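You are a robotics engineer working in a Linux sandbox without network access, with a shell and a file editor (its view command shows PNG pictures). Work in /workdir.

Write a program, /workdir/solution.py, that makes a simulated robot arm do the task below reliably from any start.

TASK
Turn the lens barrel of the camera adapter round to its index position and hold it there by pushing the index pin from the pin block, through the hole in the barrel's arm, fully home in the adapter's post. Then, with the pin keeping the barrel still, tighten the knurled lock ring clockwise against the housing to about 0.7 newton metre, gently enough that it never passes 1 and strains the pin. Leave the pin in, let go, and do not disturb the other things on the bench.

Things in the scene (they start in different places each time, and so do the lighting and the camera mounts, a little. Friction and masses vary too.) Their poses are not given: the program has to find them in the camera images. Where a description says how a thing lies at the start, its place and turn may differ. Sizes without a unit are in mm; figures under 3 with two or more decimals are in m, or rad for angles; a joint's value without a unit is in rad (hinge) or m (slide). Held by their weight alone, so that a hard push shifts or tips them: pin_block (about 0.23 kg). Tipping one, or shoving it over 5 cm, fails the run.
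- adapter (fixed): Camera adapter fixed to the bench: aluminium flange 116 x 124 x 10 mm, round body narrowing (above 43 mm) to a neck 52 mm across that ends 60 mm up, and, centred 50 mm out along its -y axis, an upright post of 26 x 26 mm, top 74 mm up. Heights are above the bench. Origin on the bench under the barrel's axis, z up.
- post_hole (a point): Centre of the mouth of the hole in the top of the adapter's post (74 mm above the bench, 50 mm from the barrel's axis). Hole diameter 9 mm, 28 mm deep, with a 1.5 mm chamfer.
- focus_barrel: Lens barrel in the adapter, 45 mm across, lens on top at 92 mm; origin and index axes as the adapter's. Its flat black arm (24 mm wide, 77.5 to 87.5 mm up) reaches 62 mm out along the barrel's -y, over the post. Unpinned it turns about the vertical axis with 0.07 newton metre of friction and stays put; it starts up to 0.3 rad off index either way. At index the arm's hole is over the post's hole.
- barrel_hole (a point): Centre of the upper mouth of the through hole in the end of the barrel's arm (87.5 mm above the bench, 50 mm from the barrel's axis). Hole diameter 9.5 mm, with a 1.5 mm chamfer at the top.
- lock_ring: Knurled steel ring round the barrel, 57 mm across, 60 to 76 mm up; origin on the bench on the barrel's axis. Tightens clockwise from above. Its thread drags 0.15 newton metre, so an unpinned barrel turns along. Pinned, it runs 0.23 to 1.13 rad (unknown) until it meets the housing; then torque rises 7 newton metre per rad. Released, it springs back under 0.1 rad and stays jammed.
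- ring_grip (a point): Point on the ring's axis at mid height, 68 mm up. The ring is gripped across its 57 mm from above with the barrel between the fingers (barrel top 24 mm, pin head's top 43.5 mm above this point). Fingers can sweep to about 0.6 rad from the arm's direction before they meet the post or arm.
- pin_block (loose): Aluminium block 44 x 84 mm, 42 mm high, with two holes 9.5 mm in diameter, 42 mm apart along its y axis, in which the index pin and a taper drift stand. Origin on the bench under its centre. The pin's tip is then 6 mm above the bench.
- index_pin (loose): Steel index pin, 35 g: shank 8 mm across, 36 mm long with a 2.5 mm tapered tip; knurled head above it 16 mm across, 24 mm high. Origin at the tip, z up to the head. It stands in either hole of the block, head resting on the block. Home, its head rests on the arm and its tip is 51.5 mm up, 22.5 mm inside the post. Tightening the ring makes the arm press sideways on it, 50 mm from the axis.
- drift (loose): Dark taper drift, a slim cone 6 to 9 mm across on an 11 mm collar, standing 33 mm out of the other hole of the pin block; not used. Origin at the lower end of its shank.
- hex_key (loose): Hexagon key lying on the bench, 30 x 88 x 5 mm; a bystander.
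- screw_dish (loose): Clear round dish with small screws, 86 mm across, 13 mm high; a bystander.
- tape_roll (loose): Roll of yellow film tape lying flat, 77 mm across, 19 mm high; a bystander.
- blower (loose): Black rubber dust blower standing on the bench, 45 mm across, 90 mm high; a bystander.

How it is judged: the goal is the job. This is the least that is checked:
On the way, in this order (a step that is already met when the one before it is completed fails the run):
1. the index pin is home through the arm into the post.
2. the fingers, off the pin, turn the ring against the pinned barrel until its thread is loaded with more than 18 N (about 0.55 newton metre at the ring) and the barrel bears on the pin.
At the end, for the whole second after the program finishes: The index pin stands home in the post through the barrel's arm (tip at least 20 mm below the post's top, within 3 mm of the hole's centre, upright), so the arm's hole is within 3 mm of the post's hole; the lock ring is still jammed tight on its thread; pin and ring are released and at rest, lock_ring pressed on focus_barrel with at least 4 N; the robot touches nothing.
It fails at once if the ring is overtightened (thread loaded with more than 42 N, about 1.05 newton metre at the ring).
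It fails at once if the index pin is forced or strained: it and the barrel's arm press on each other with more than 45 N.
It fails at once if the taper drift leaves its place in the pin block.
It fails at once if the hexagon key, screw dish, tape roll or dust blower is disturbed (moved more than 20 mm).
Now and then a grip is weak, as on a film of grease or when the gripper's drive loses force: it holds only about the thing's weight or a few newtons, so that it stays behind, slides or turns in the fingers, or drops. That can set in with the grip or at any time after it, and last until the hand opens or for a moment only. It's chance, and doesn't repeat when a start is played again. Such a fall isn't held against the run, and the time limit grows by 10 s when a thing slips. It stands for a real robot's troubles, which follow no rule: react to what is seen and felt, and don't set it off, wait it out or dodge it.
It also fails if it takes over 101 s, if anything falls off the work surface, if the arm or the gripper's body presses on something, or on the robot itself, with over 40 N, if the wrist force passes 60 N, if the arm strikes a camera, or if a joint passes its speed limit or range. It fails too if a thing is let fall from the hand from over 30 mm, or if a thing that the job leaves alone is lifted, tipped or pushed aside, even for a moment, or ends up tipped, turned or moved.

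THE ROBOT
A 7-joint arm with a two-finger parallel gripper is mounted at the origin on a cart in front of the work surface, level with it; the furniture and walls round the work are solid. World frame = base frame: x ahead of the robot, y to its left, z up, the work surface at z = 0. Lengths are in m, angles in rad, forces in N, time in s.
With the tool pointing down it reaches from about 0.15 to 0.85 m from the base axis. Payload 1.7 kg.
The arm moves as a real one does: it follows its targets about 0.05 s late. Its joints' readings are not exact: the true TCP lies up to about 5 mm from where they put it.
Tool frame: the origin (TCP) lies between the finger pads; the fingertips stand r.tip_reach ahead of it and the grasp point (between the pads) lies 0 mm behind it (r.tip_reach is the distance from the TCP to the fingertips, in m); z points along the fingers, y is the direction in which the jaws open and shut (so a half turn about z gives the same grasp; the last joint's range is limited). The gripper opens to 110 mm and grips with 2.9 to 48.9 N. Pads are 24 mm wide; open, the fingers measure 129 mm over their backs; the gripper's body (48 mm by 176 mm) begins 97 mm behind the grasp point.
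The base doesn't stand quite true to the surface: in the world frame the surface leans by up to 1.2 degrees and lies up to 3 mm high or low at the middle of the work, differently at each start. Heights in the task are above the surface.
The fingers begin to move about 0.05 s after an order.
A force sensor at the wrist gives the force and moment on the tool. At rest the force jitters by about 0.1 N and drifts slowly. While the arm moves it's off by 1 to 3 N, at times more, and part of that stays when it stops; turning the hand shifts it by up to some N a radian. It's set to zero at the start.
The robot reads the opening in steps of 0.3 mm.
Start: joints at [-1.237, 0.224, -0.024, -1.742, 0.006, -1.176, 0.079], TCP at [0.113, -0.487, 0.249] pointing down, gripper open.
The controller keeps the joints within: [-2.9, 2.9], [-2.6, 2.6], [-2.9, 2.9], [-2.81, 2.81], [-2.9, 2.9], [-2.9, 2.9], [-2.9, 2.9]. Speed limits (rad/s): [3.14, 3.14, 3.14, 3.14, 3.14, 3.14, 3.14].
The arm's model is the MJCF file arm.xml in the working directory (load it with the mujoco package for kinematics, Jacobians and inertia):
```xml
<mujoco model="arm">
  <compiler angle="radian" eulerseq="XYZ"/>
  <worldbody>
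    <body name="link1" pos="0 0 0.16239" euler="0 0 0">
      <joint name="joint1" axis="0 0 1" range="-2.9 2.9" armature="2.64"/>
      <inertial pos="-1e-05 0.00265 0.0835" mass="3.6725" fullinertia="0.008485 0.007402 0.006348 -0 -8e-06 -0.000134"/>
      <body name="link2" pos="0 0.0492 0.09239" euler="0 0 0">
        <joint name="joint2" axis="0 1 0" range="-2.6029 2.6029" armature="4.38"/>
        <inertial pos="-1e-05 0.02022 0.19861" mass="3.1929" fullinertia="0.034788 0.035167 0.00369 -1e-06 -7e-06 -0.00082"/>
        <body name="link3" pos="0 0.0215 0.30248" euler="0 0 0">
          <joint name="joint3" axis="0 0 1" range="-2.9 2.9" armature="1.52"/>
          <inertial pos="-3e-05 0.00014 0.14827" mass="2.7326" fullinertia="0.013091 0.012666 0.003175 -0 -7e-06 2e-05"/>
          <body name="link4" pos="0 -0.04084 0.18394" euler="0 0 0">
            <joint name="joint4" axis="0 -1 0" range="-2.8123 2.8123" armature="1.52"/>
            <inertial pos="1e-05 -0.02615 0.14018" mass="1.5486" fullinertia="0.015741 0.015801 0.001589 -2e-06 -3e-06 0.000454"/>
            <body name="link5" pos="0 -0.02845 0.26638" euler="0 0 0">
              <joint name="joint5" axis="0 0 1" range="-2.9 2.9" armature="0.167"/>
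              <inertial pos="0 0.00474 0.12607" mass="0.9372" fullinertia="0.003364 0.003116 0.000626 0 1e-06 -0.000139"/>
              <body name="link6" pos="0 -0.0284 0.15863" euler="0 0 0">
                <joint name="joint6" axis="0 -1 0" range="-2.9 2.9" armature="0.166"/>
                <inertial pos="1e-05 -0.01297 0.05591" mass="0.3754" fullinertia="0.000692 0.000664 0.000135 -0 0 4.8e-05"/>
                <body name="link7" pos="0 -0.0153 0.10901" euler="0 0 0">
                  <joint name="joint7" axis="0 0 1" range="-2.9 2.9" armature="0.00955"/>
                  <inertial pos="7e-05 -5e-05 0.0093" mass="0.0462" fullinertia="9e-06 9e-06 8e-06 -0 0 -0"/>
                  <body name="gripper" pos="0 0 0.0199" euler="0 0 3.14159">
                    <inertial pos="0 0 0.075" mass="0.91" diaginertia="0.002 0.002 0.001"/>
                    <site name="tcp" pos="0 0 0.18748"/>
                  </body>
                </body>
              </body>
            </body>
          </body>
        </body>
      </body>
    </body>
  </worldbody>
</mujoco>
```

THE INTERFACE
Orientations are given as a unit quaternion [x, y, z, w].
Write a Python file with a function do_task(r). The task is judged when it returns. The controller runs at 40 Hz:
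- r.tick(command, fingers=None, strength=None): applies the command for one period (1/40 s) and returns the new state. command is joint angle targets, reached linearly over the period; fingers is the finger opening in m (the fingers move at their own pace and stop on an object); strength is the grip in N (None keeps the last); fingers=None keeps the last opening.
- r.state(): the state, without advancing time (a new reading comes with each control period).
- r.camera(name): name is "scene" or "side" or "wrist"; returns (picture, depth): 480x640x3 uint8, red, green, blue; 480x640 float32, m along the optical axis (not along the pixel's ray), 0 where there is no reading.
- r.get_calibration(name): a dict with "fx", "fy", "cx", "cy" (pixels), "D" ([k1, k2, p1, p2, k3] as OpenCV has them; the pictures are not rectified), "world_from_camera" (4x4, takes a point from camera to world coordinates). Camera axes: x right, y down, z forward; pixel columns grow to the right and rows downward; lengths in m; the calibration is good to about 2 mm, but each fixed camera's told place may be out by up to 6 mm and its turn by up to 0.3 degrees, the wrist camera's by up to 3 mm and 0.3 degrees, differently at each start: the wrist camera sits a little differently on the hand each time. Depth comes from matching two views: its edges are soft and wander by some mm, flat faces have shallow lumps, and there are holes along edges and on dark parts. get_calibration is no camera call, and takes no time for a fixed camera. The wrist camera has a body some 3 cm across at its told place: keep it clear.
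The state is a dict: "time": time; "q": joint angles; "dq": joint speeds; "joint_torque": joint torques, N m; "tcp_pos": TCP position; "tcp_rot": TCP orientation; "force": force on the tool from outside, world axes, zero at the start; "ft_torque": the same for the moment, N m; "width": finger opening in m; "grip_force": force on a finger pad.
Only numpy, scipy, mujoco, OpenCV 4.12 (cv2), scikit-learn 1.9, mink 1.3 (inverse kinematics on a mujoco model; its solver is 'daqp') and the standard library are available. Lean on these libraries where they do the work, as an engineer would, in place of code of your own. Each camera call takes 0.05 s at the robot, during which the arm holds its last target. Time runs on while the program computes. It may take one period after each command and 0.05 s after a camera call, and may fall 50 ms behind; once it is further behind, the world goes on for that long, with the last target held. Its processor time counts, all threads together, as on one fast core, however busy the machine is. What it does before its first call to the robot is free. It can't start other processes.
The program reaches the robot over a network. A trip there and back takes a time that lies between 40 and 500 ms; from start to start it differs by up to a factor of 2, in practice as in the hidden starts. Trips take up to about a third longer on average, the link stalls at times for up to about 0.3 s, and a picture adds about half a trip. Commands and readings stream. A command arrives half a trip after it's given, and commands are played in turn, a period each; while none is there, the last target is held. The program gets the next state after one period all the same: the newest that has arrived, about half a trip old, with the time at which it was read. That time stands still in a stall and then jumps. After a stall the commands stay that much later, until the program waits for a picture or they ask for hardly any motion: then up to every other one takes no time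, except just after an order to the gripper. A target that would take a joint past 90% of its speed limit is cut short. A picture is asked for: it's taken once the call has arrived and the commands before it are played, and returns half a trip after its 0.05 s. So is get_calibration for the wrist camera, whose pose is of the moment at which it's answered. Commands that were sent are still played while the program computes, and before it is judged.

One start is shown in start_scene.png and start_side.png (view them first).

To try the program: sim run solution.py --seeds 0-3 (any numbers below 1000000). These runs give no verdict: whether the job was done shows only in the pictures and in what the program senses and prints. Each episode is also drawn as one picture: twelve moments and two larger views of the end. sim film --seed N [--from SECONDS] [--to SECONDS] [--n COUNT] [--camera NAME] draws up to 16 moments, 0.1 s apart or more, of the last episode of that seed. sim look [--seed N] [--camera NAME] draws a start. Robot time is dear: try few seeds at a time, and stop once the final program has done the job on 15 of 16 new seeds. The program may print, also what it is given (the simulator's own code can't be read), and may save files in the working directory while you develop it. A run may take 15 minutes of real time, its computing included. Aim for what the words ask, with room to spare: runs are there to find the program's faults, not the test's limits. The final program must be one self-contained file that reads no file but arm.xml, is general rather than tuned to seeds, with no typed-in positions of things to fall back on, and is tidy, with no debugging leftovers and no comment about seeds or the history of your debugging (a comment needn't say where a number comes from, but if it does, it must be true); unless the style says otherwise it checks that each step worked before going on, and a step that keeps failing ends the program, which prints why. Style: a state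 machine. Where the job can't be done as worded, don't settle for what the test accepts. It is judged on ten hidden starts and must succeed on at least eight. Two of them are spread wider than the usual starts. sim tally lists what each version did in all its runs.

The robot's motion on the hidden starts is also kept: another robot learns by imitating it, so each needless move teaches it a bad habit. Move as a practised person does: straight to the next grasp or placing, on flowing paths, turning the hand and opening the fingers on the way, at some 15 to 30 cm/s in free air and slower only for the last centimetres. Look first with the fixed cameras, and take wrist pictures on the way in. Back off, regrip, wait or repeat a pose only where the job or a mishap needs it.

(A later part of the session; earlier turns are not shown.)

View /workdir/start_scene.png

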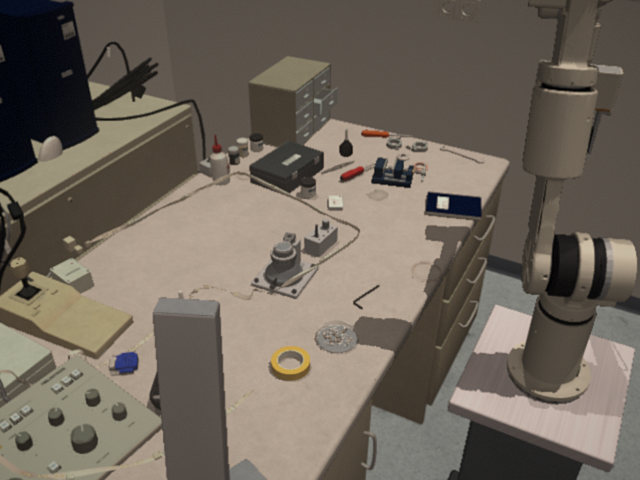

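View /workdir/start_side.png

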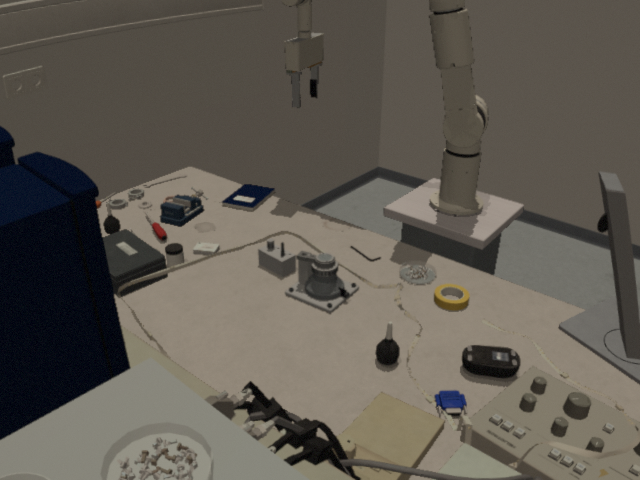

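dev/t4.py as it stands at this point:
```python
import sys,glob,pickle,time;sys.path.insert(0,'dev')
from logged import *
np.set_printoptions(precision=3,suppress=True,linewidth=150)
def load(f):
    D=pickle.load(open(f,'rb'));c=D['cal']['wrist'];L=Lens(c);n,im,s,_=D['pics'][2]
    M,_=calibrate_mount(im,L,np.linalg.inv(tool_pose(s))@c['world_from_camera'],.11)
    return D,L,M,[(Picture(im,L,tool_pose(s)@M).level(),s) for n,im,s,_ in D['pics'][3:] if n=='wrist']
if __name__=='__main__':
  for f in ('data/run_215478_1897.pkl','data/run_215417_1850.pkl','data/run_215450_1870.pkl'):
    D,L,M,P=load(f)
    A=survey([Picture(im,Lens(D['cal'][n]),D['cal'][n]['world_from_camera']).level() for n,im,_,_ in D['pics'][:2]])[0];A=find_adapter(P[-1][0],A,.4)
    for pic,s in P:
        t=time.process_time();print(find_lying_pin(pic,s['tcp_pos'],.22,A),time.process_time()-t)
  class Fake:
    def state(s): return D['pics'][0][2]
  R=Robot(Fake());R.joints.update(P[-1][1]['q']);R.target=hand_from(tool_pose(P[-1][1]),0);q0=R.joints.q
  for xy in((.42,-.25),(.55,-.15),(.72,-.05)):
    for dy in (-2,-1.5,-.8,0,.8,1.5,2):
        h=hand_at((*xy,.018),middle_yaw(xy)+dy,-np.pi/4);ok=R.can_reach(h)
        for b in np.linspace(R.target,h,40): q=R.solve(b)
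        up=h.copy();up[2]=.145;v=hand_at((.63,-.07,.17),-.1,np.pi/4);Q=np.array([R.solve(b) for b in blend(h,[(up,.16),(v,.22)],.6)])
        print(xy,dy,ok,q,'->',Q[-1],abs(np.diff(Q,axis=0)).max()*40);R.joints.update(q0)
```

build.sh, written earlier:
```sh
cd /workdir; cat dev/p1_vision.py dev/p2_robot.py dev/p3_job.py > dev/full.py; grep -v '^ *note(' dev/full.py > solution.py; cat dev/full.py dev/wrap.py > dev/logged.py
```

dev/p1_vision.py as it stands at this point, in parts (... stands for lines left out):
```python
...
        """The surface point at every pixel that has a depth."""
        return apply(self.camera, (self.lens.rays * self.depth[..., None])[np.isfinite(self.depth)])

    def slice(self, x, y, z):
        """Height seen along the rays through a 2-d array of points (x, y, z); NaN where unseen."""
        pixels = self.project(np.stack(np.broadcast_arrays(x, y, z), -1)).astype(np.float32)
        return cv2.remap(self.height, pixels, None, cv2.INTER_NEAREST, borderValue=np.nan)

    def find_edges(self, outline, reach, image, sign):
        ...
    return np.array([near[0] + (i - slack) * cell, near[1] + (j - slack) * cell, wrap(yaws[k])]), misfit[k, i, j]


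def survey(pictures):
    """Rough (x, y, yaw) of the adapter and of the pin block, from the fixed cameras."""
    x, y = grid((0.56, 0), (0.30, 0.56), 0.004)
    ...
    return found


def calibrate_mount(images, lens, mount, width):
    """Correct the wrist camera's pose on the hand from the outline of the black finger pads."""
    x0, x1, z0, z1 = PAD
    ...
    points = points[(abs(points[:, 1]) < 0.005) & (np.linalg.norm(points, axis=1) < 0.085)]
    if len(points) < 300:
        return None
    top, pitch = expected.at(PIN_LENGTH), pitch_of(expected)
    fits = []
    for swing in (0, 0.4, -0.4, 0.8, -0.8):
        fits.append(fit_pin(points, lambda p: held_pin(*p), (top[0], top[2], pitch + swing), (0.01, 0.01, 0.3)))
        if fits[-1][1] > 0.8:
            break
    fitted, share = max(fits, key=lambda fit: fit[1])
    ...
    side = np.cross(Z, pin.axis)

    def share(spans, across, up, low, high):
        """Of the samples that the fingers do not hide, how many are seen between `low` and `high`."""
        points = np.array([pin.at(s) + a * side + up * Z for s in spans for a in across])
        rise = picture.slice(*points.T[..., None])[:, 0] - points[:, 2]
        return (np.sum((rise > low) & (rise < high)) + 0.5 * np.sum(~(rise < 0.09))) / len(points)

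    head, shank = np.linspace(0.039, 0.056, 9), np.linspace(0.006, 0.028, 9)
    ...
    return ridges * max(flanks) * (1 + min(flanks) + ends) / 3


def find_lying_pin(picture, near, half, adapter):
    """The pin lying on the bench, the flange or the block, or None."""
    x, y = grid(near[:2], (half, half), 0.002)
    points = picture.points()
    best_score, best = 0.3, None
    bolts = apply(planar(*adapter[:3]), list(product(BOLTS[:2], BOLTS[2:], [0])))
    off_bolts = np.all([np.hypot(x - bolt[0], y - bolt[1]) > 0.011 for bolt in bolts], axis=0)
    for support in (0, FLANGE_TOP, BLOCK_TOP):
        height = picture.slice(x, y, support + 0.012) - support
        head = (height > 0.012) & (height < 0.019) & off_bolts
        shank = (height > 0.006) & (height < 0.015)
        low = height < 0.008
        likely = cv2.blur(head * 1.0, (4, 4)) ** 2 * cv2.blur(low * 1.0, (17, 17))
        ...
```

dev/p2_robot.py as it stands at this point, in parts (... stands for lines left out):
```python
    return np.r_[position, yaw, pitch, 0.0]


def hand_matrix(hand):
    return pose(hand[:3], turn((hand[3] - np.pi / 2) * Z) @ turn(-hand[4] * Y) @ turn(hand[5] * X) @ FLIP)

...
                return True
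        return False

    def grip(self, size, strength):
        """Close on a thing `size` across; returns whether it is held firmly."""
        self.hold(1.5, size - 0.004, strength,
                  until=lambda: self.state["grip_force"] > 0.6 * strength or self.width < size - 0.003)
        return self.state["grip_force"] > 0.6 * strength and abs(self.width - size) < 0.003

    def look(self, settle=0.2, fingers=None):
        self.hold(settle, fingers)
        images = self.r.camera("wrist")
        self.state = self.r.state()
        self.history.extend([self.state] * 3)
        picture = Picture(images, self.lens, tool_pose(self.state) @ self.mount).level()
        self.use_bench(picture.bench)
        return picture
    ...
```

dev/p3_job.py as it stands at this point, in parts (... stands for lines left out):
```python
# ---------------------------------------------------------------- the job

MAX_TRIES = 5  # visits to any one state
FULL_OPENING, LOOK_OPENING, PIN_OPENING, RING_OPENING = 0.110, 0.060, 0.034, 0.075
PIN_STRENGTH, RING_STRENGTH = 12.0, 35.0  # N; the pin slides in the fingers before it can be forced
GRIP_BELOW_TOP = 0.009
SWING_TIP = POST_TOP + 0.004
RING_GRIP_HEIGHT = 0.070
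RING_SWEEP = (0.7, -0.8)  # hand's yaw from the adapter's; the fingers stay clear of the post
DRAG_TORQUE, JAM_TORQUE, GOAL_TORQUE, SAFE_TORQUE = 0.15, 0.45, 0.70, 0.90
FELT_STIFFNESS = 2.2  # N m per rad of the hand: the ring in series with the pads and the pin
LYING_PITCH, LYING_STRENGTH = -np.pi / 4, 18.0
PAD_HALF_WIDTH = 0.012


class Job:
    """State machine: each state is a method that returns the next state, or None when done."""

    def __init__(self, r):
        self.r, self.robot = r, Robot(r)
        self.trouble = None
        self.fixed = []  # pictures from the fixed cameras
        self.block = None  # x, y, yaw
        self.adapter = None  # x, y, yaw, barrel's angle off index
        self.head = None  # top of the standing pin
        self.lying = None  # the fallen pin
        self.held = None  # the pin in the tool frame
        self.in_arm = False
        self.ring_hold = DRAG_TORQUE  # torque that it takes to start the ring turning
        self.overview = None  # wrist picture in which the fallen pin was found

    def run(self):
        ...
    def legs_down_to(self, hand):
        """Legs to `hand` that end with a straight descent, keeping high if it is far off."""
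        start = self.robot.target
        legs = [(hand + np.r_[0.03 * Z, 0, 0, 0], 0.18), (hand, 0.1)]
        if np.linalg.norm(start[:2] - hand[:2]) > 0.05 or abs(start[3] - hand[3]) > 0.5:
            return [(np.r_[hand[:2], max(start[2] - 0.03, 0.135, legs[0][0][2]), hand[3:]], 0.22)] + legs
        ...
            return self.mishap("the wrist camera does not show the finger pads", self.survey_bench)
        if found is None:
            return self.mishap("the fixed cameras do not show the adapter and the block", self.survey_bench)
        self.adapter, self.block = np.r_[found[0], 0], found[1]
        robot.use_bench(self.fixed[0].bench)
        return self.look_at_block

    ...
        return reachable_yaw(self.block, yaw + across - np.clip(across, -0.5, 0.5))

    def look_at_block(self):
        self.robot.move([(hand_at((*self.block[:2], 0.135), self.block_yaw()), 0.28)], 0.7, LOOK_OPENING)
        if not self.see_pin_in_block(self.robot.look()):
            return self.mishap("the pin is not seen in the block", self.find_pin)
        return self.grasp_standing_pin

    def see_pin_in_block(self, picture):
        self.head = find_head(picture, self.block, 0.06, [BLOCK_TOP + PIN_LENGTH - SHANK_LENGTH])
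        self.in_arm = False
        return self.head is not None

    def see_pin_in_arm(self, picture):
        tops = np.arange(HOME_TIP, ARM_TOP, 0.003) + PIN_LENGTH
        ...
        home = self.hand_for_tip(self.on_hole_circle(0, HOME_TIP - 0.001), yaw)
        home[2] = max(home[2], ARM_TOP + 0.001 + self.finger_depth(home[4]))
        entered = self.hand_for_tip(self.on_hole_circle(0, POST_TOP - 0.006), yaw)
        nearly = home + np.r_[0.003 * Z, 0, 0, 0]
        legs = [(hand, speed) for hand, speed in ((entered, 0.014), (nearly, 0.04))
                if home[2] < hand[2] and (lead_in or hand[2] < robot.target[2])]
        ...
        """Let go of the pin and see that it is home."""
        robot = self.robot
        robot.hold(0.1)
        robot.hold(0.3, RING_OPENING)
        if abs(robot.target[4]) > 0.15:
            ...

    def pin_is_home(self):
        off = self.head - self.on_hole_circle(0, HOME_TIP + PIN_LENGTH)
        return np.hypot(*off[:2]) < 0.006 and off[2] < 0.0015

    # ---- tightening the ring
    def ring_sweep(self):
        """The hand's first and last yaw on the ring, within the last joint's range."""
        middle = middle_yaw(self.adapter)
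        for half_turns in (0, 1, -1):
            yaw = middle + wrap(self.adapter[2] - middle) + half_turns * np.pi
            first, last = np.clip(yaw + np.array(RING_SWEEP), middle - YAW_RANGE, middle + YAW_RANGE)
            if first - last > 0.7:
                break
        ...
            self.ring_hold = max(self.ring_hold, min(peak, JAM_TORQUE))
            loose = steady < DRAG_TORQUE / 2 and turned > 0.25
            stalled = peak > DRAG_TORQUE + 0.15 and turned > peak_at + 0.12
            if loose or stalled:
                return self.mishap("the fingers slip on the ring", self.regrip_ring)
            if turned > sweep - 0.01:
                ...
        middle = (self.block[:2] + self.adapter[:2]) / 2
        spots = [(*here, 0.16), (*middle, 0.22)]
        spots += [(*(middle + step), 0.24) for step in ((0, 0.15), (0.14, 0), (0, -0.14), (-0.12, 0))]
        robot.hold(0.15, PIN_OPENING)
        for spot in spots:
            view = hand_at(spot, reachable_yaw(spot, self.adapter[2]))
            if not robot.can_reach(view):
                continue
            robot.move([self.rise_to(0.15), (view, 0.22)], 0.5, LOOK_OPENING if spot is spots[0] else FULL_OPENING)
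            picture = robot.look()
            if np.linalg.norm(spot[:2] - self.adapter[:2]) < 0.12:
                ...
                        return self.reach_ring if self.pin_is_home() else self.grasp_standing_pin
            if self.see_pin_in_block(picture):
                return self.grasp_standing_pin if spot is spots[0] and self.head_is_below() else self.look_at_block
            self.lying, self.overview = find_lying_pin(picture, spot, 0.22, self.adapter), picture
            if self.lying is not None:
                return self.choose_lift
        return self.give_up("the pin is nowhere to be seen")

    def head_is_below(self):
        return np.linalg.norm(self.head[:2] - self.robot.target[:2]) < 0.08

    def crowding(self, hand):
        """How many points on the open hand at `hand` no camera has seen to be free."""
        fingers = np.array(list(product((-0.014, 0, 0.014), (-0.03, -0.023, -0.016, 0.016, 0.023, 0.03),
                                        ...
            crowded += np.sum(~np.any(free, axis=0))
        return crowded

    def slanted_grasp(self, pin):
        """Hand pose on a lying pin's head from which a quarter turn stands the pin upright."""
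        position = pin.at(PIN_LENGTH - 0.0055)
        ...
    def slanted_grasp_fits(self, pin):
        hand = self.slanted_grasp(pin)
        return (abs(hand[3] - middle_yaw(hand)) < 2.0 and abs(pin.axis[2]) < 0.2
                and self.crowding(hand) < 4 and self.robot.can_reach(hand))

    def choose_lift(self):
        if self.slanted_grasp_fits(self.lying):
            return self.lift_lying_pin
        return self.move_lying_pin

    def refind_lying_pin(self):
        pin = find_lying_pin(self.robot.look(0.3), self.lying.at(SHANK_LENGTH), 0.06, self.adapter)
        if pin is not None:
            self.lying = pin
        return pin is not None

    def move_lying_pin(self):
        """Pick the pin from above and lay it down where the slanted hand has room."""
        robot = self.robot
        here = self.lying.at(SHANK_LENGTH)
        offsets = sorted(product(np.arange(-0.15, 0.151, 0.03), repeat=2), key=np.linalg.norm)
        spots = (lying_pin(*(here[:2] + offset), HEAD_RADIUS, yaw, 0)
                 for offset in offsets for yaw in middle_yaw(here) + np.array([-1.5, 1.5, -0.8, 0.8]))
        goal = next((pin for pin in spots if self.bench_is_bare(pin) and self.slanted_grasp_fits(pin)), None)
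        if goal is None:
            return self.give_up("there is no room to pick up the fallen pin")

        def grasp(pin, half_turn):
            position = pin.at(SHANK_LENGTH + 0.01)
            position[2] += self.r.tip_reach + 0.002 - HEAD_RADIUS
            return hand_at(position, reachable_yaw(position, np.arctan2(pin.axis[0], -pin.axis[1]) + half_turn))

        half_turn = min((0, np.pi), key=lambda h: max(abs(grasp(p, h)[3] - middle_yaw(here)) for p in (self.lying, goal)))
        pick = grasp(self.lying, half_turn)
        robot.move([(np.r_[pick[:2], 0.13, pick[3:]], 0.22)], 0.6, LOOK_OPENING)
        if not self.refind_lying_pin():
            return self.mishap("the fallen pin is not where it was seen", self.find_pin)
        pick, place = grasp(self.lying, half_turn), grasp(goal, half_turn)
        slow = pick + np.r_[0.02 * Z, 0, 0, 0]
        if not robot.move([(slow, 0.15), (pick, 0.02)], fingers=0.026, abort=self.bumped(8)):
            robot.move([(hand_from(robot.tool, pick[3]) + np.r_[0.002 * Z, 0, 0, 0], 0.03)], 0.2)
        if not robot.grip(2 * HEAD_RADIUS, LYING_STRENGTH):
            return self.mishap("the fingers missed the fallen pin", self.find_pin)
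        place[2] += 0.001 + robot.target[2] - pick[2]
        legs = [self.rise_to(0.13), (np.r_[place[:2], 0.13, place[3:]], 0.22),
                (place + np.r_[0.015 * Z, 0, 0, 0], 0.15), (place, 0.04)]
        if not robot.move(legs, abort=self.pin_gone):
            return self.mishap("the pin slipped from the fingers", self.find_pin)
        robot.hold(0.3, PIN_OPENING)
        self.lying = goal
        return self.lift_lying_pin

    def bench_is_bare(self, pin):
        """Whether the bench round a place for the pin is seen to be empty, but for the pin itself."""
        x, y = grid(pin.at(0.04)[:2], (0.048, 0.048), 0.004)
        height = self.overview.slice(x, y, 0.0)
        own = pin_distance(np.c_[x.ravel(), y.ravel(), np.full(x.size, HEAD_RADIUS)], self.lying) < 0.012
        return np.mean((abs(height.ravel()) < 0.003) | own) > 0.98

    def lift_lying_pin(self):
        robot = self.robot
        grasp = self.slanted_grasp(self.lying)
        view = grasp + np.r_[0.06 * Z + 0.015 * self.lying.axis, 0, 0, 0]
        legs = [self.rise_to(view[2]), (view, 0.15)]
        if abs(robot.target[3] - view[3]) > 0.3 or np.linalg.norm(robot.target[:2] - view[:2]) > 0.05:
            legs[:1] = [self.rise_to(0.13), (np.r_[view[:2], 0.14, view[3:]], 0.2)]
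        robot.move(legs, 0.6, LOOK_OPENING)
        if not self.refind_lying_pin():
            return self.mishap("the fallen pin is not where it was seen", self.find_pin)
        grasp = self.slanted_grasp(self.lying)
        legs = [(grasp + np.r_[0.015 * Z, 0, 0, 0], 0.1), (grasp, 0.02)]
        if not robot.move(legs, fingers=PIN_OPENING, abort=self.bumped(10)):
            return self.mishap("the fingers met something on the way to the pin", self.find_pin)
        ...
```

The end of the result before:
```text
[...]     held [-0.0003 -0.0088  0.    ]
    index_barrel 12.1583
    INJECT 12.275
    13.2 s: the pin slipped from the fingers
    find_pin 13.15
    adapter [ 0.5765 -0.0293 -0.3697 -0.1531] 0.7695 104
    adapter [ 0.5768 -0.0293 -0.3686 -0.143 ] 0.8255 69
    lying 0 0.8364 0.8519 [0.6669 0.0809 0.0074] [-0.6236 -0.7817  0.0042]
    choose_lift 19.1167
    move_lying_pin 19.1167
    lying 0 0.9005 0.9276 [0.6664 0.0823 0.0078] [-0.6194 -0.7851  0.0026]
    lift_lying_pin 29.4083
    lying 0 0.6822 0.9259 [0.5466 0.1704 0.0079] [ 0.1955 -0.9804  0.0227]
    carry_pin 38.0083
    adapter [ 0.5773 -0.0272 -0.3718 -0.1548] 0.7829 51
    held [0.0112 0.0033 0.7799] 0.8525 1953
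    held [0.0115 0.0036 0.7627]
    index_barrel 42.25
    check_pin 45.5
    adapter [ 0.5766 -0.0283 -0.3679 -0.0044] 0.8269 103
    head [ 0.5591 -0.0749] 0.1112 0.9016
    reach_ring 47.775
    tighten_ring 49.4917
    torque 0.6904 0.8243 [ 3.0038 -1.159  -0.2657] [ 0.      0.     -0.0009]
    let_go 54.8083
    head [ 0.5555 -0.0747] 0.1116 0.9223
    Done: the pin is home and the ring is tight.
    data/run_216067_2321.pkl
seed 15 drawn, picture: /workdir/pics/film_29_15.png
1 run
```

```bash
cd /workdir; export OMP_NUM_THREADS=1 OPENBLAS_NUM_THREADS=1; cat > dev/t6.py <<'E'
from t4 import *
import logged
_c=logged.compare
def cmp(p,rel,n,y):
    r=_c(p,rel,n,y);out.append('%s(%.2f,%.2f):%.1f'%(rel.__name__[0],*r[0][:2],r[1]*1e3));return r
logged.compare=cmp;seen=set()
for f in sorted(glob.glob('data/run_*')):
    D=pickle.load(open(f,'rb'));key=round(D['cal']['scene']['world_from_camera'][0,3],5)
    if key in seen: continue
    seen.add(key);out=[]
    survey([Picture(im,Lens(D['cal'][n]),D['cal'][n]['world_from_camera']).level() for n,im,_,_ in D['pics'][:2]]);print(f[9:],*out)
E
python dev/t6.py; python - <<'E'
import pickle,numpy as np,cv2
D=pickle.load(open('data/run_216067_2321.pkl','rb'))
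print([(round(l[3]['time'],2),round(l[3]['width']*1e3,1),round(l[3]['grip_force'],1)) for l in D['log'] if 6.2<l[3]['time']<7.2][::2])
D=pickle.load(open('data/run_215981_2300.pkl','rb'))
P=[np.clip(p[1][0][...,::-1]*1.3,0,255).astype(np.uint8) for p in D['pics'][4:]];P=P[:1]+P[-5:];cv2.imwrite('pics/b.png',np.vstack([np.hstack(P[:3]),np.hstack(P[3:])]))
E
```

View /workdir/pics/b.png

```text
214989_1550.pkl a(0.69,-0.14):4.5 b(0.48,-0.24):5.1 b(0.62,0.38):10.6 b(0.79,0.46):11.5
214996_1551.pkl a(0.66,-0.10):5.0 b(0.62,0.39):10.9 b(0.56,-0.28):6.2 b(0.75,-0.36):9.5
215343_1683.pkl a(0.61,-0.09):5.0 b(0.63,0.38):10.3 b(0.44,-0.26):4.7 b(0.77,0.45):11.2
215343_1685.pkl a(0.62,-0.10):5.1 b(0.50,-0.32):5.7 b(0.62,0.39):11.0 b(0.63,0.22):10.9
215344_1687.pkl a(0.62,-0.10):5.1 b(0.53,-0.26):7.3 b(0.63,0.39):11.2 b(0.69,0.15):9.2
215351_1681.pkl a(0.66,-0.05):4.6 b(0.63,0.39):11.0 b(0.60,-0.24):5.8 b(0.72,0.15):9.1
215417_1850.pkl a(0.65,-0.20):5.6 b(0.50,-0.19):5.4 b(0.63,0.39):10.4 b(0.68,0.19):10.9
215450_1870.pkl a(0.57,-0.04):5.1 b(0.62,0.39):11.1 b(0.41,-0.17):6.5 b(0.75,-0.35):9.1
215478_1897.pkl a(0.64,-0.04):5.8 b(0.63,0.38):11.6 b(0.58,-0.20):8.0 b(0.66,0.14):9.2
215526_1917.pkl a(0.58,0.00):4.6 b(0.63,0.39):10.4 b(0.48,-0.23):4.9 b(0.66,0.12):8.5
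215776_2162.pkl a(0.64,0.01):6.1 b(0.63,0.39):10.4 b(0.35,-0.33):7.1 b(0.63,0.48):12.1
215779_2161.pkl a(0.60,-0.11):5.6 b(0.63,0.39):10.9 b(0.57,-0.26):6.9 b(0.68,0.12):8.4
215845_2247.pkl a(0.70,-0.04):4.6 b(0.58,-0.27):5.5 b(0.62,0.38):10.8 b(0.64,0.21):11.6
215886_2279.pkl a(0.67,-0.14):4.7 b(0.62,0.39):10.4 b(0.48,-0.26):5.3 b(0.70,0.16):10.2
215981_2300.pkl a(0.60,-0.02):5.8 b(0.56,-0.37):5.3 b(0.62,0.39):11.6 b(0.64,0.21):10.6
216067_2321.pkl a(0.57,-0.02):4.7 b(0.62,0.39):10.6 b(0.48,-0.34):4.3 b(0.67,0.16):10.4
[(6.21, 34.1, 0.0), (6.26, 34.1, 0.0), (6.31, 34.1, 0.0), (6.34, 34.1, 0.0), (6.39, 34.1, 0.0), (6.45, 33.3, 0.0), (6.5, 28.5, 0.0), (6.55, 21.6, 0.0), (6.57, 19.0, 0.0), (6.57, 19.0, 0.0), (6.57, 19.0, 0.0), (6.57, 19.0, 0.0), (6.57, 19.0, 0.0), (6.85, 15.8, 2.8), (6.91, 15.8, 2.5), (6.96, 15.8, 2.5), (7.01, 15.8, 2.5), (7.03, 15.8, 2.5), (7.08, 15.8, 2.5), (7.16, 15.8, 2.5), (7.19, 15.8, 2.5)]
```

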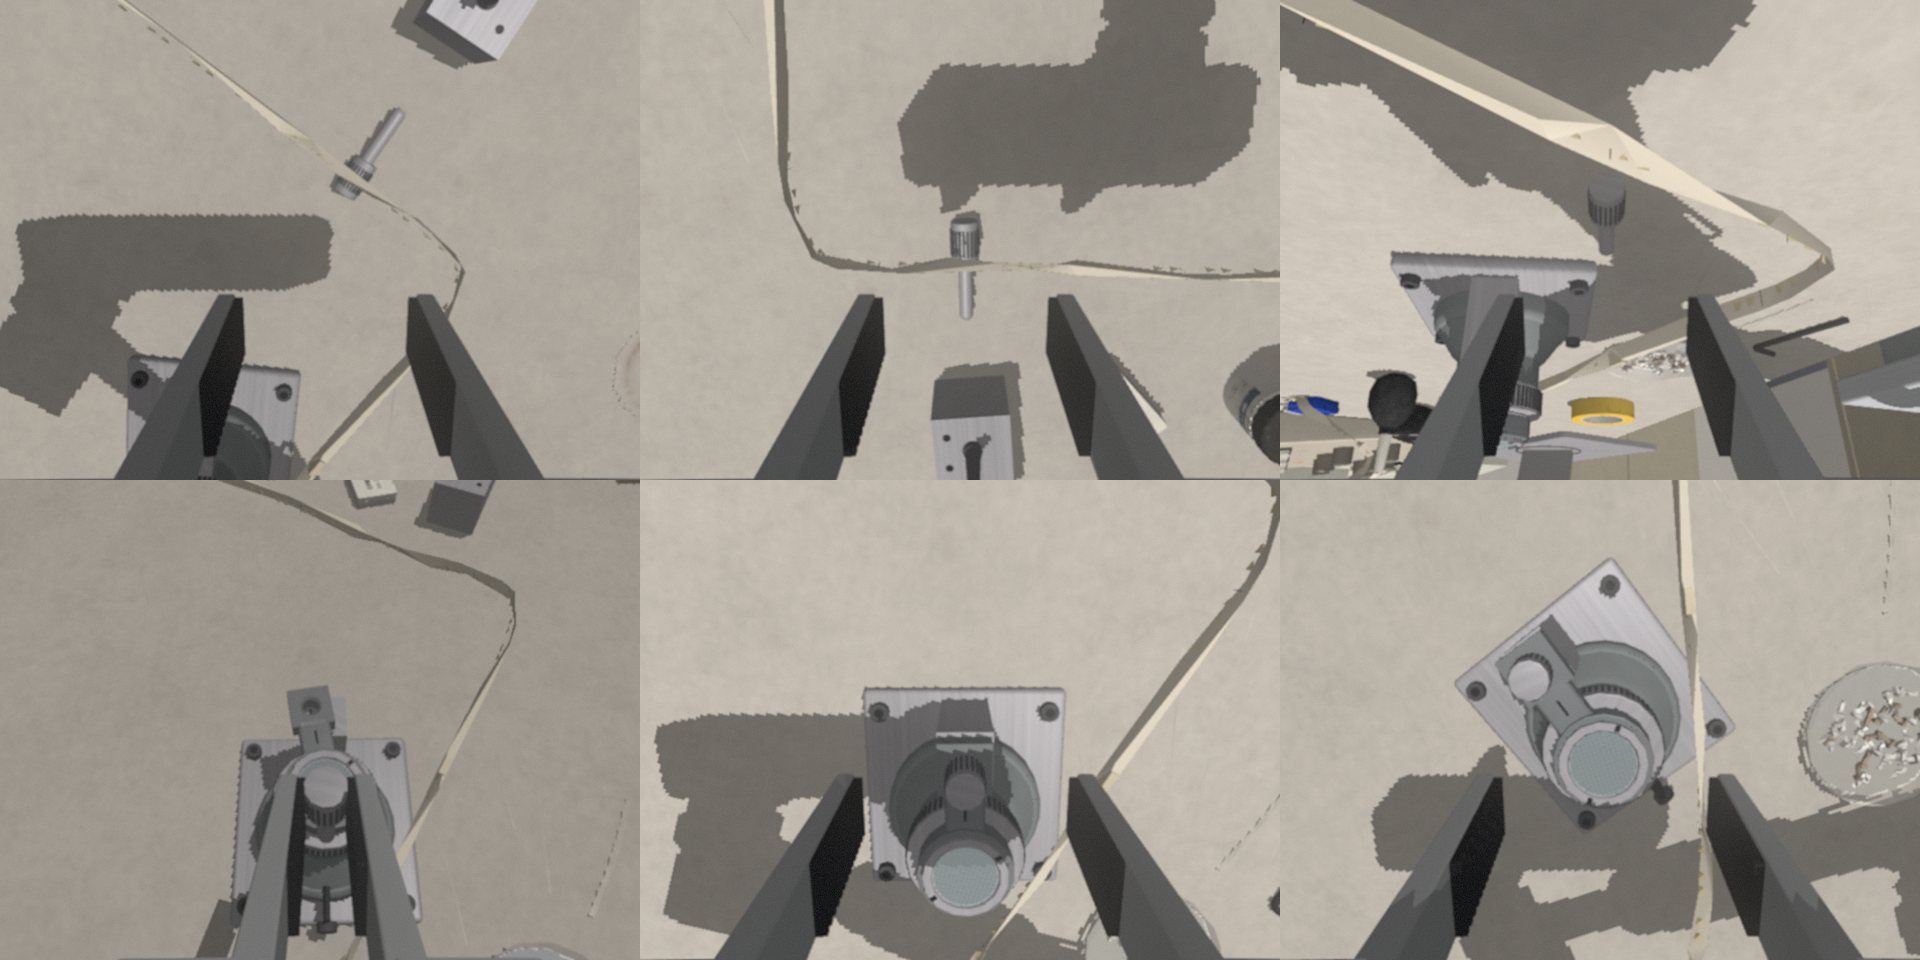

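```bash
cd /workdir; export OMP_NUM_THREADS=1 OPENBLAS_NUM_THREADS=1; python - <<'E'
s=open('dev/p1_vision.py').read()
a=s.index("def survey(");b=s.index("def calibrate_mount")
s=s[:a]+'''def brightness(pictures, place, level):
    """Gray value of the surface at `level` round a place, as a share of the bench's."""
    x, y = grid(place[:2], (0.02, 0.02), 0.004)
    shares = [0.0]
    for picture in pictures:
        surface = abs(picture.slice(x, y, level) - level) < 0.015
        if surface.mean() > 0.3:
            bench = np.median(picture.gray[::8, ::8][abs(picture.height[::8, ::8]) < 0.005])
            shares.append(np.median(picture.slice(x, y, level, picture.gray)[surface]) / bench)
    return max(shares)


def survey(pictures):
    """Rough (x, y, yaw) of the adapter, and of the likeliest pin blocks, best first; or None."""
    x, y = grid((0.54, 0), (0.32, 0.56), 0.004)

    def candidates(level, shape, relief, yaws, free):
        height = np.fmin(*[picture.slice(x, y, level) for picture in pictures])
        raised, fits = (height > 0.72 * level) & free, []
        for _ in range(4):
            layer = raised & (height < level + 0.025) & free, ~raised, shape
            place, score = match(x, y, [layer], yaws[::4], 0.088, (0.004, 0.024))
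            free = free & (np.hypot(x - place[0], y - place[1]) > 0.07)
            if score > 0.2:
                place, misfit = compare(pictures, relief, place, yaws)
                darkness = np.clip(0.6 - brightness(pictures, place, level), 0, 0.4)  # both are bare metal
                note('cand', place, score, misfit * 1e3, brightness(pictures, place, level))
                fits.append((misfit + 0.015 * darkness, place))
        return [place for _, place in sorted(fits, key=lambda fit: fit[0])]

    adapters = candidates(0.085, keyhole, adapter_relief, np.arange(32) * np.pi / 16, np.ones(x.shape, bool))
    if not adapters:
        return None
    blocks = candidates(BLOCK_TOP, lambda u, v: outside(BLOCK, u, v), block_relief, np.arange(16) * np.pi / 16,
                        np.hypot(x - adapters[0][0], y - adapters[0][1]) > 0.06)
    return (adapters[0], blocks[:2]) if blocks else None


'''+s[b:]
s=s.replace('''    def slice(self, x, y, z):
        """Height seen along the rays through a 2-d array of points (x, y, z); NaN where unseen."""''','''    def slice(self, x, y, z, image=None):
        """Height (or value of `image`) along the rays through a 2-d array of points; NaN where unseen."""''').replace("cv2.remap(self.height, pixels, None, cv2.INTER_NEAREST, borderValue=np.nan)","cv2.remap(self.height if image is None else image, pixels, None, cv2.INTER_NEAREST, borderValue=np.nan)")
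s=s.replace('"""Of the samples that the fingers do not hide, how many are seen between `low` and `high`."""','"""Share of the samples seen between `low` and `high`; hidden ones count half."""').replace("~(rise < 0.09)","~(rise < 0.012)")
s=s.replace('''    for support in (0, FLANGE_TOP, BLOCK_TOP):
        height = picture.slice(x, y, support + 0.012) - support
        head = (height > 0.012) & (height < 0.019) & off_bolts
''','''    u, v, _ = apply(np.linalg.inv(planar(*adapter[:3])), np.dstack([x, y, 0 * x])).transpose(2, 0, 1)
    for support, allowed in ((0, outside(FLANGE, u, v) > 0.002),
                             (FLANGE_TOP, (outside(FLANGE, u, v) < 0.008) & (np.hypot(u, v) > 0.045)),
                             (BLOCK_TOP, np.hypot(x - block[0], y - block[1]) < 0.06)):
        height = picture.slice(x, y, support + 0.012) - support
        head = (height > 0.012) & (height < 0.019) & allowed
''')
a=s.index("    bolts = apply(planar");b=s.index("    u, v, _ = apply(np.linalg.inv")
s=s[:a]+s[b:]
s=s.replace("near, half, adapter):","near, half, adapter, block):")
s=s.replace('''    top, pitch = expected.at(PIN_LENGTH), pitch_of(expected)
    fits = []
    for swing in (0, 0.4, -0.4, 0.8, -0.8):
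        fits.append(fit_pin(points, lambda p: held_pin(*p), (top[0], top[2], pitch + swing), (0.01, 0.01, 0.3)))
''','''    pitch, fits = pitch_of(expected), []
    for swing in (0, 0.35, -0.35, 0.7, -0.7, 1.1, -1.1):
        axis, centre = held_pin(0, 0, pitch + swing).axis, np.median(points, axis=0)
        top = centre + np.percentile((points - centre) @ axis, 97) * axis
        fits.append(fit_pin(points, lambda p: held_pin(*p), (top[0], top[2], pitch + swing), (0.01, 0.01, 0.3)))
''')
open('dev/p1_vision.py','w').write(s)

s=open('dev/p2_robot.py').read()
a=s.index("    def grip(self");b=s.index("    def look(")
s=s[:a]+'''    def grip(self, size, strength):
        """Close on a thing `size` across; returns whether it is held firmly."""
        def firm():
            return self.state["grip_force"] > 0.6 * strength

        def stopped():
            return all(state["width"] < size + 0.001 for state in self.history)

        self.hold(1.5, size - 0.004, strength, until=lambda: firm() or stopped())
        return firm() and abs(self.width - size) < 0.003

'''+s[b:]
s=s.replace("    def look(self, settle=0.2, fingers=None):\n        self.hold(settle, fingers)","    def look(self, settle=0.2):\n        self.hold(settle)")
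open('dev/p2_robot.py','w').write(s)

s=open('dev/p3_job.py').read()
s=s.replace("        self.adapter, self.block = np.r_[found[0], 0], found[1]\n","        self.adapter, (self.block, *self.other_blocks) = np.r_[found[0], 0], found[1]\n")
s=s.replace("        self.block = None  # x, y, yaw\n","        self.block = None  # x, y, yaw\n        self.other_blocks = []  # less likely places, until the pin has been seen\n")
s=s.replace('''        self.robot.move([(hand_at((*self.block[:2], 0.135), self.block_yaw()), 0.28)], 0.7, LOOK_OPENING)
        if not self.see_pin_in_block(self.robot.look()):
            return self.mishap("the pin is not seen in the block", self.find_pin)
        return self.grasp_standing_pin
''','''        self.robot.move([(hand_at((*self.block[:2], 0.135), self.block_yaw()), 0.28)], 0.7, LOOK_OPENING)
        if self.see_pin_in_block(self.robot.look()):
            self.other_blocks = []
            return self.grasp_standing_pin
        if self.other_blocks:
            self.other_blocks.append(self.block)
            self.block = self.other_blocks.pop(0)
            return self.mishap("no pin stands where the block seemed to be", self.look_at_block)
        return self.mishap("the pin is not seen in the block", self.find_pin)
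''')
s=s.replace("spot, 0.22, self.adapter), picture","spot, 0.22, self.adapter, self.block), [picture]").replace("self.lying, self.overview =","self.lying, self.views =")
s=s.replace("self.overview = None  # wrist picture in which the fallen pin was found","self.views = []  # wrist pictures of the fallen pin")
s=s.replace("RING_SWEEP = (0.7, -0.8)","RING_SWEEP = (0.74, -0.8)").replace("off[2] < 0.0015","off[2] < 0.002")
s=s.replace("            if loose or stalled:","            weak = all(state[\"grip_force\"] < 0.4 * RING_STRENGTH for state in robot.history)\n            if loose or stalled or weak and turned > 0.02:")
s=s.replace('''        for half_turns in (0, 1, -1):
            yaw = middle + wrap(self.adapter[2] - middle) + half_turns * np.pi
''','''        yaws = middle + wrap(self.adapter[2] - middle) + np.array([0, np.pi, -np.pi])
        for yaw in sorted(yaws, key=lambda yaw: abs(yaw - self.robot.target[3])):
''')
s=s.replace('''                return self.choose_lift
''','''                return self.lift_lying_pin if self.slanted_grasp_fits(self.lying) else self.move_lying_pin
''')
a=s.index("    def crowding");b=s.index("    def slanted_grasp(self")
s=s[:a]+'''    def crowding(self, hand, opening):
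        """How many points on the open hand at `hand` no camera has seen to be free."""
        across = np.outer((-1, 1), opening / 2 + np.array([0, 0.006, 0.013])).ravel()
        fingers = np.array(list(product((-0.014, 0, 0.014), across, (self.r.tip_reach, 0, -0.02, -0.04, -0.07))))
        body = list(product((-0.035, 0.035), np.linspace(-0.1, 0.1, 9), (-0.09, -0.12, -0.16, -0.2)))
        camera = self.robot.mount[:3, 3] + 0.025 * np.r_[np.eye(3), -np.eye(3)]
        crowded = 0
        for points, pictures in ((fingers, self.views), (np.r_[body, camera], self.views + self.fixed)):
            x, y, z = apply(hand_matrix(hand), points).T[..., None]
            free = [picture.slice(x, y, z) < np.maximum(z - 0.002, 0.0035) for picture in pictures]
            crowded += np.sum(~np.any(free, axis=0))
        return crowded

'''+s[b:]
s=s.replace("self.crowding(hand) < 4","self.crowding(hand, PIN_OPENING) < 4").replace("self.overview.slice","self.views[0].slice")
a=s.index("    def choose_lift");b=s.index("    def bench_is_bare")
s=s[:a]+'''    def refind_lying_pin(self):
        picture = self.robot.look(0.3)
        pin = find_lying_pin(picture, self.lying.at(SHANK_LENGTH), 0.06, self.adapter, self.block)
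        if pin is not None:
            self.lying = pin
            self.views.append(picture)
        return pin is not None

    def upright_grasp(self, pin, grasp):
        position = pin.at(grasp.along) + grasp.aside * np.cross(Z, pin.axis)
        position[2] += self.r.tip_reach + 0.002 - HEAD_RADIUS
        return hand_at(position, reachable_yaw(position, np.arctan2(pin.axis[0], -pin.axis[1]) + grasp.turn))

    def freest_grasp(self, goal):
        """The grasp from above that has most room where the pin lies and turns the wrist least."""
        def cost(grasp):
            hands = [self.upright_grasp(pin, grasp) for pin in (self.lying, goal)]
            twist = max(abs(hand[3] - middle_yaw(hand)) for hand in hands)
            return (self.crowding(hands[0], grasp.size + 0.012) + 3 * (grasp.size != 2 * HEAD_RADIUS)
                    + 200 * abs(grasp.aside) + twist + 100 * (twist > YAW_RANGE - 0.01))
        return min(LYING_GRASPS, key=cost)

    def move_lying_pin(self):
        """Pick the pin from above and lay it down where the slanted hand has room."""
        robot = self.robot
        here = self.lying.at(SHANK_LENGTH)
        offsets = sorted(product(np.arange(-0.18, 0.181, 0.03), repeat=2), key=np.linalg.norm)
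        spots = (lying_pin(*(here[:2] + offset), HEAD_RADIUS, yaw, 0)
                 for offset in offsets for yaw in middle_yaw(here) + np.array([-1.5, 1.5, -0.8, 0.8]))
        goal = next((pin for pin in spots if self.bench_is_bare(pin) and self.slanted_grasp_fits(pin)), None)
        if goal is None:
            return self.give_up("there is no room to pick up the fallen pin")
        pick = self.upright_grasp(self.lying, self.freest_grasp(goal))
        robot.move([(np.r_[pick[:2], 0.13, pick[3:]], 0.22)], 0.6, FULL_OPENING)
        if not self.refind_lying_pin():
            return self.mishap("the fallen pin is not where it was seen", self.find_pin)
        grasp = self.freest_grasp(goal)
        note(grasp, self.crowding(self.upright_grasp(self.lying, grasp), grasp.size + 0.012))
        pick, place = self.upright_grasp(self.lying, grasp), self.upright_grasp(goal, grasp)
        legs = [(np.r_[pick[:2], 0.11, pick[3:]], 0.05), (raised(pick, 0.02), 0.15), (pick, 0.02)]
        if not robot.move(legs, fingers=grasp.size + 0.012, abort=self.bumped(8)):
            robot.move([(raised(hand_from(robot.tool, pick[3]), 0.002), 0.03)], 0.2)
        if not robot.grip(grasp.size, LYING_STRENGTH):
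            return self.mishap("the fingers missed the fallen pin", self.find_pin)
        place = raised(place, 0.001 + robot.target[2] - pick[2])
        legs = [self.rise_to(0.14), (np.r_[place[:2], 0.14, place[3:]], 0.22), (raised(place, 0.015), 0.15), (place, 0.03)]
        if not robot.move(legs, abort=lambda: robot.width < grasp.size - 0.003):
            return self.mishap("the pin slipped from the fingers", self.find_pin)
        robot.hold(0.3, grasp.size + 0.016)
        self.lying = goal
        return self.lift_lying_pin

'''+s[b:]
s=s.replace("        robot.move(legs, 0.6, LOOK_OPENING)\n        if not self.refind","        robot.move(legs, 0.6, max(LOOK_OPENING, robot.width + 0.016 * (robot.width < 0.07)))\n        if not self.refind") if False else s
s=s.replace("        robot.move(legs, 0.6, LOOK_OPENING)\n        if not self.refind","        robot.move(legs, 0.6, RING_OPENING)\n        if not self.refind")
s=s.replace("PAD_HALF_WIDTH = 0.012\n",'''PAD_HALF_WIDTH = 0.012

# Ways to take a lying pin from above: across the head, across the shank, or end to end.
Grasp = namedtuple("Grasp", "along aside turn size")
LYING_GRASPS = (
    [Grasp(along, 0, angle, size) for angle in (0, np.pi)
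     for along, size in ((0.046, 2 * HEAD_RADIUS), (0.058, 2 * HEAD_RADIUS), (0.021, 2 * SHANK_RADIUS))]
    + [Grasp(PIN_LENGTH / 2, aside, angle, PIN_LENGTH) for angle in (-np.pi / 2, np.pi / 2) for aside in (0, -0.007, 0.007)])
''')
s=s.replace("hand + np.r_[0.03 * Z, 0, 0, 0]","raised(hand, 0.03)").replace("home + np.r_[0.003 * Z, 0, 0, 0]","raised(home, 0.003)").replace("grasp + np.r_[0.015 * Z, 0, 0, 0]","raised(grasp, 0.015)")
s=s.replace("        robot.hold(0.15, PIN_OPENING)\n        for spot","        robot.hold(0.15, max(PIN_OPENING, robot.width + 0.01))\n        for spot")
s=s.replace("LOOK_OPENING if spot is spots[0] else FULL_OPENING","RING_OPENING if spot is spots[0] else FULL_OPENING").replace("RING_OPENING","WIDE_OPENING")
open('dev/p3_job.py','w').write(s)
s=open('dev/p2_robot.py').read()
s=s.replace("def hand_matrix","def raised(hand, height):\n    return hand + np.r_[height * Z, 0, 0, 0]\n\n\ndef hand_matrix",1)
open('dev/p2_robot.py','w').write(s)
E
sh dev/build.sh; cat > dev/t6.py <<'E'
from t4 import *
import logged
def nt(*a):
    if a[0]=='cand': out.append('(%.2f,%.2f) m%.1f b%.2f |'%(*a[1][:2],a[3],a[4]))
    if a[0]=='lying' and a[3]>.15: print('   lying',a[1],round(a[3],2),a[4])
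logged.note=nt;seen=set()
for f in sorted(glob.glob('data/run_*')):
    D,L,M,P=load(f);key=round(D['cal']['scene']['world_from_camera'][0,3],5)
    out=[]
    A,B=survey([Picture(im,Lens(D['cal'][n]),D['cal'][n]['world_from_camera']).level() for n,im,_,_ in D['pics'][:2]]);print(f[9:15],*out)
    if len(P)>4:
        for pic,s in P:
            a=find_adapter(pic,A,.4)
            if a is not None: A=a;break
        for pic,s in P[1:4]: find_lying_pin(pic,s['tcp_pos'],.22,A,B[0])
    pic,s=P[1]
    if .014<s['width']<.017:
        T=np.linalg.inv(pic.bench)@tool_pose(s);print('   held',[find_held_pin(pic,T,held_pin(0,-.009,p)).tip[::2]*1e3 for p in (0,.2,-.5,.9)])
E
python dev/t6.py
```

```text
214989 (0.69,-0.14) m4.5 b0.82 | (0.48,-0.24) m5.1 b0.91 | (0.62,0.38) m10.6 b0.28 | (0.79,0.46) m11.5 b0.93 | (0.75,-0.36) m9.7 b0.30 |
   held [array([-1.175, 51.089]), array([-1.802, 51.095]), array([-1.8  , 51.095]), array([-1.802, 51.095])]
214996 (0.66,-0.10) m5.0 b0.73 | (0.62,0.39) m10.9 b0.29 | (0.56,-0.28) m6.2 b0.81 | (0.75,-0.36) m9.5 b0.31 | (0.71,0.13) m9.4 b0.00 |
   held [array([-0.679, 51.202]), array([-1.671, 51.19 ]), array([-1.669, 51.191]), array([-1.671, 51.191])]
215343 (0.61,-0.09) m5.0 b0.76 | (0.63,0.38) m10.3 b0.35 | (0.44,-0.26) m4.7 b0.85 | (0.77,0.45) m11.2 b0.87 | (0.73,-0.39) m9.5 b0.37 |
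   held [array([-0.027, 50.846]), array([-0.788, 50.838]), array([-0.786, 50.838]), array([-0.788, 50.838])]
215343 (0.62,-0.10) m5.1 b0.73 | (0.50,-0.32) m5.7 b0.83 | (0.62,0.39) m11.0 b0.29 | (0.63,0.22) m10.9 b0.00 | (0.64,0.48) m12.8 b0.78 |
   held [array([-0.597, 51.814]), array([-1.132, 51.811]), array([-1.13 , 51.811]), array([-1.132, 51.811])]
215344 (0.62,-0.10) m5.1 b0.73 | (0.53,-0.26) m7.3 b0.84 | (0.63,0.39) m11.2 b0.28 | (0.69,0.15) m9.2 b0.00 | (0.66,0.48) m12.6 b0.89 |
   held [array([-0.685, 51.262]), array([-1.001, 51.265]), array([-0.999, 51.265]), array([-1.001, 51.265])]
215351 (0.66,-0.05) m4.6 b0.88 | (0.63,0.39) m11.0 b0.28 | (0.60,-0.24) m5.8 b0.89 | (0.72,0.15) m9.1 b0.40 | (0.64,0.49) m12.3 b0.81 |
   held [array([-1.769, 50.924]), array([-2.673, 50.911]), array([-2.67 , 50.911]), array([-2.673, 50.911])]
215417 (0.65,-0.20) m5.6 b0.72 | (0.67,0.22) m11.9 b0.00 | (0.50,-0.19) m5.4 b0.89 | (0.63,0.39) m10.4 b0.26 | (0.68,0.19) m10.9 b0.00 | (0.63,0.48) m12.4 b0.84 |
215450 (0.57,-0.04) m5.1 b0.76 | (0.62,0.39) m11.1 b0.41 | (0.41,-0.17) m6.5 b0.91 | (0.75,-0.35) m9.1 b0.31 | (0.78,0.46) m11.4 b0.91 |
215478 (0.64,-0.04) m5.8 b0.82 | (0.63,0.38) m11.6 b0.40 | (0.58,-0.20) m8.0 b0.94 | (0.66,0.14) m9.2 b0.44 | (0.73,-0.38) m9.9 b0.41 |
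   lying 0 0.46 [0.709 0.068 0.008]
   lying 0 0.41 [0.709 0.067 0.008]
215526 (0.58,0.00) m4.6 b0.86 | (0.63,0.39) m10.4 b0.38 | (0.48,-0.23) m4.9 b0.91 | (0.66,0.12) m8.5 b0.00 | (0.78,0.46) m11.3 b0.91 |
   held [array([-1.09 , 51.222]), array([-1.057, 51.222]), array([-1.055, 51.222]), array([-1.057, 51.222])]
215712 (0.65,-0.04) m5.7 b0.76 | (0.62,0.39) m11.6 b0.39 | (0.58,-0.20) m8.1 b0.94 | (0.66,0.14) m9.1 b0.00 | (0.73,-0.38) m9.7 b0.42 |
   lying 0 0.96 [ 0.775 -0.02   0.008]
215776 (0.64,0.01) m6.1 b0.93 | (0.63,0.39) m10.4 b0.38 | (0.35,-0.33) m7.1 b0.93 | (0.63,0.48) m12.1 b0.88 | (0.78,0.45) m11.3 b0.91 |
   lying 0 1.0 [ 0.416 -0.263  0.008]
   lying 0 1.0 [ 0.416 -0.263  0.008]
   lying 0 1.0 [ 0.417 -0.231  0.008]
   lying 0 1.0 [ 0.417 -0.231  0.008]
215779 (0.60,-0.11) m5.6 b0.72 | (0.63,0.39) m10.9 b0.38 | (0.57,-0.26) m6.9 b0.88 | (0.68,0.12) m8.4 b0.00 | (0.73,-0.38) m9.4 b0.43 |
   lying 0 0.73 [ 0.508 -0.199  0.008]
   lying 0 0.62 [ 0.494 -0.174  0.008]
   lying 0 0.62 [ 0.494 -0.174  0.008]
   lying 0 0.81 [ 0.495 -0.174  0.008]
215845 (0.70,-0.04) m4.6 b0.76 | (0.64,0.20) m11.7 b0.00 | (0.58,-0.27) m5.5 b0.93 | (0.62,0.38) m10.8 b0.29 | (0.64,0.21) m11.6 b0.00 | (0.70,0.47) m12.7 b0.91 |
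   held [array([-0.403, 51.207]), array([-0.124, 51.207]), array([-0.122, 51.207]), array([-0.124, 51.207])]
215886 (0.67,-0.14) m4.7 b0.80 | (0.62,0.39) m10.4 b0.29 | (0.48,-0.26) m5.3 b0.95 | (0.70,0.16) m10.2 b0.00 | (0.73,-0.39) m9.9 b0.34 |
   held [array([ 0.048, 51.076]), array([-0.428, 51.078]), array([-0.427, 51.078]), array([-0.428, 51.078])]
215981 (0.60,-0.02) m5.8 b0.78 | (0.56,-0.37) m5.3 b0.85 | (0.62,0.39) m11.6 b0.29 | (0.64,0.21) m10.6 b0.00 | (0.66,0.48) m12.8 b0.91 |
   lying 0 0.49 [ 0.581 -0.249  0.008]
216067 (0.57,-0.02) m4.7 b0.79 | (0.62,0.39) m10.6 b0.27 | (0.48,-0.34) m4.3 b0.98 | (0.67,0.16) m10.4 b0.00 | (0.65,0.48) m12.7 b0.80 |
   lying 0.01 0.18 [ 0.57  -0.076  0.021]
   held [array([-0.347, 51.243]), array([-0.706, 51.241]), array([-0.705, 51.241]), array([-0.706, 51.241])]
```

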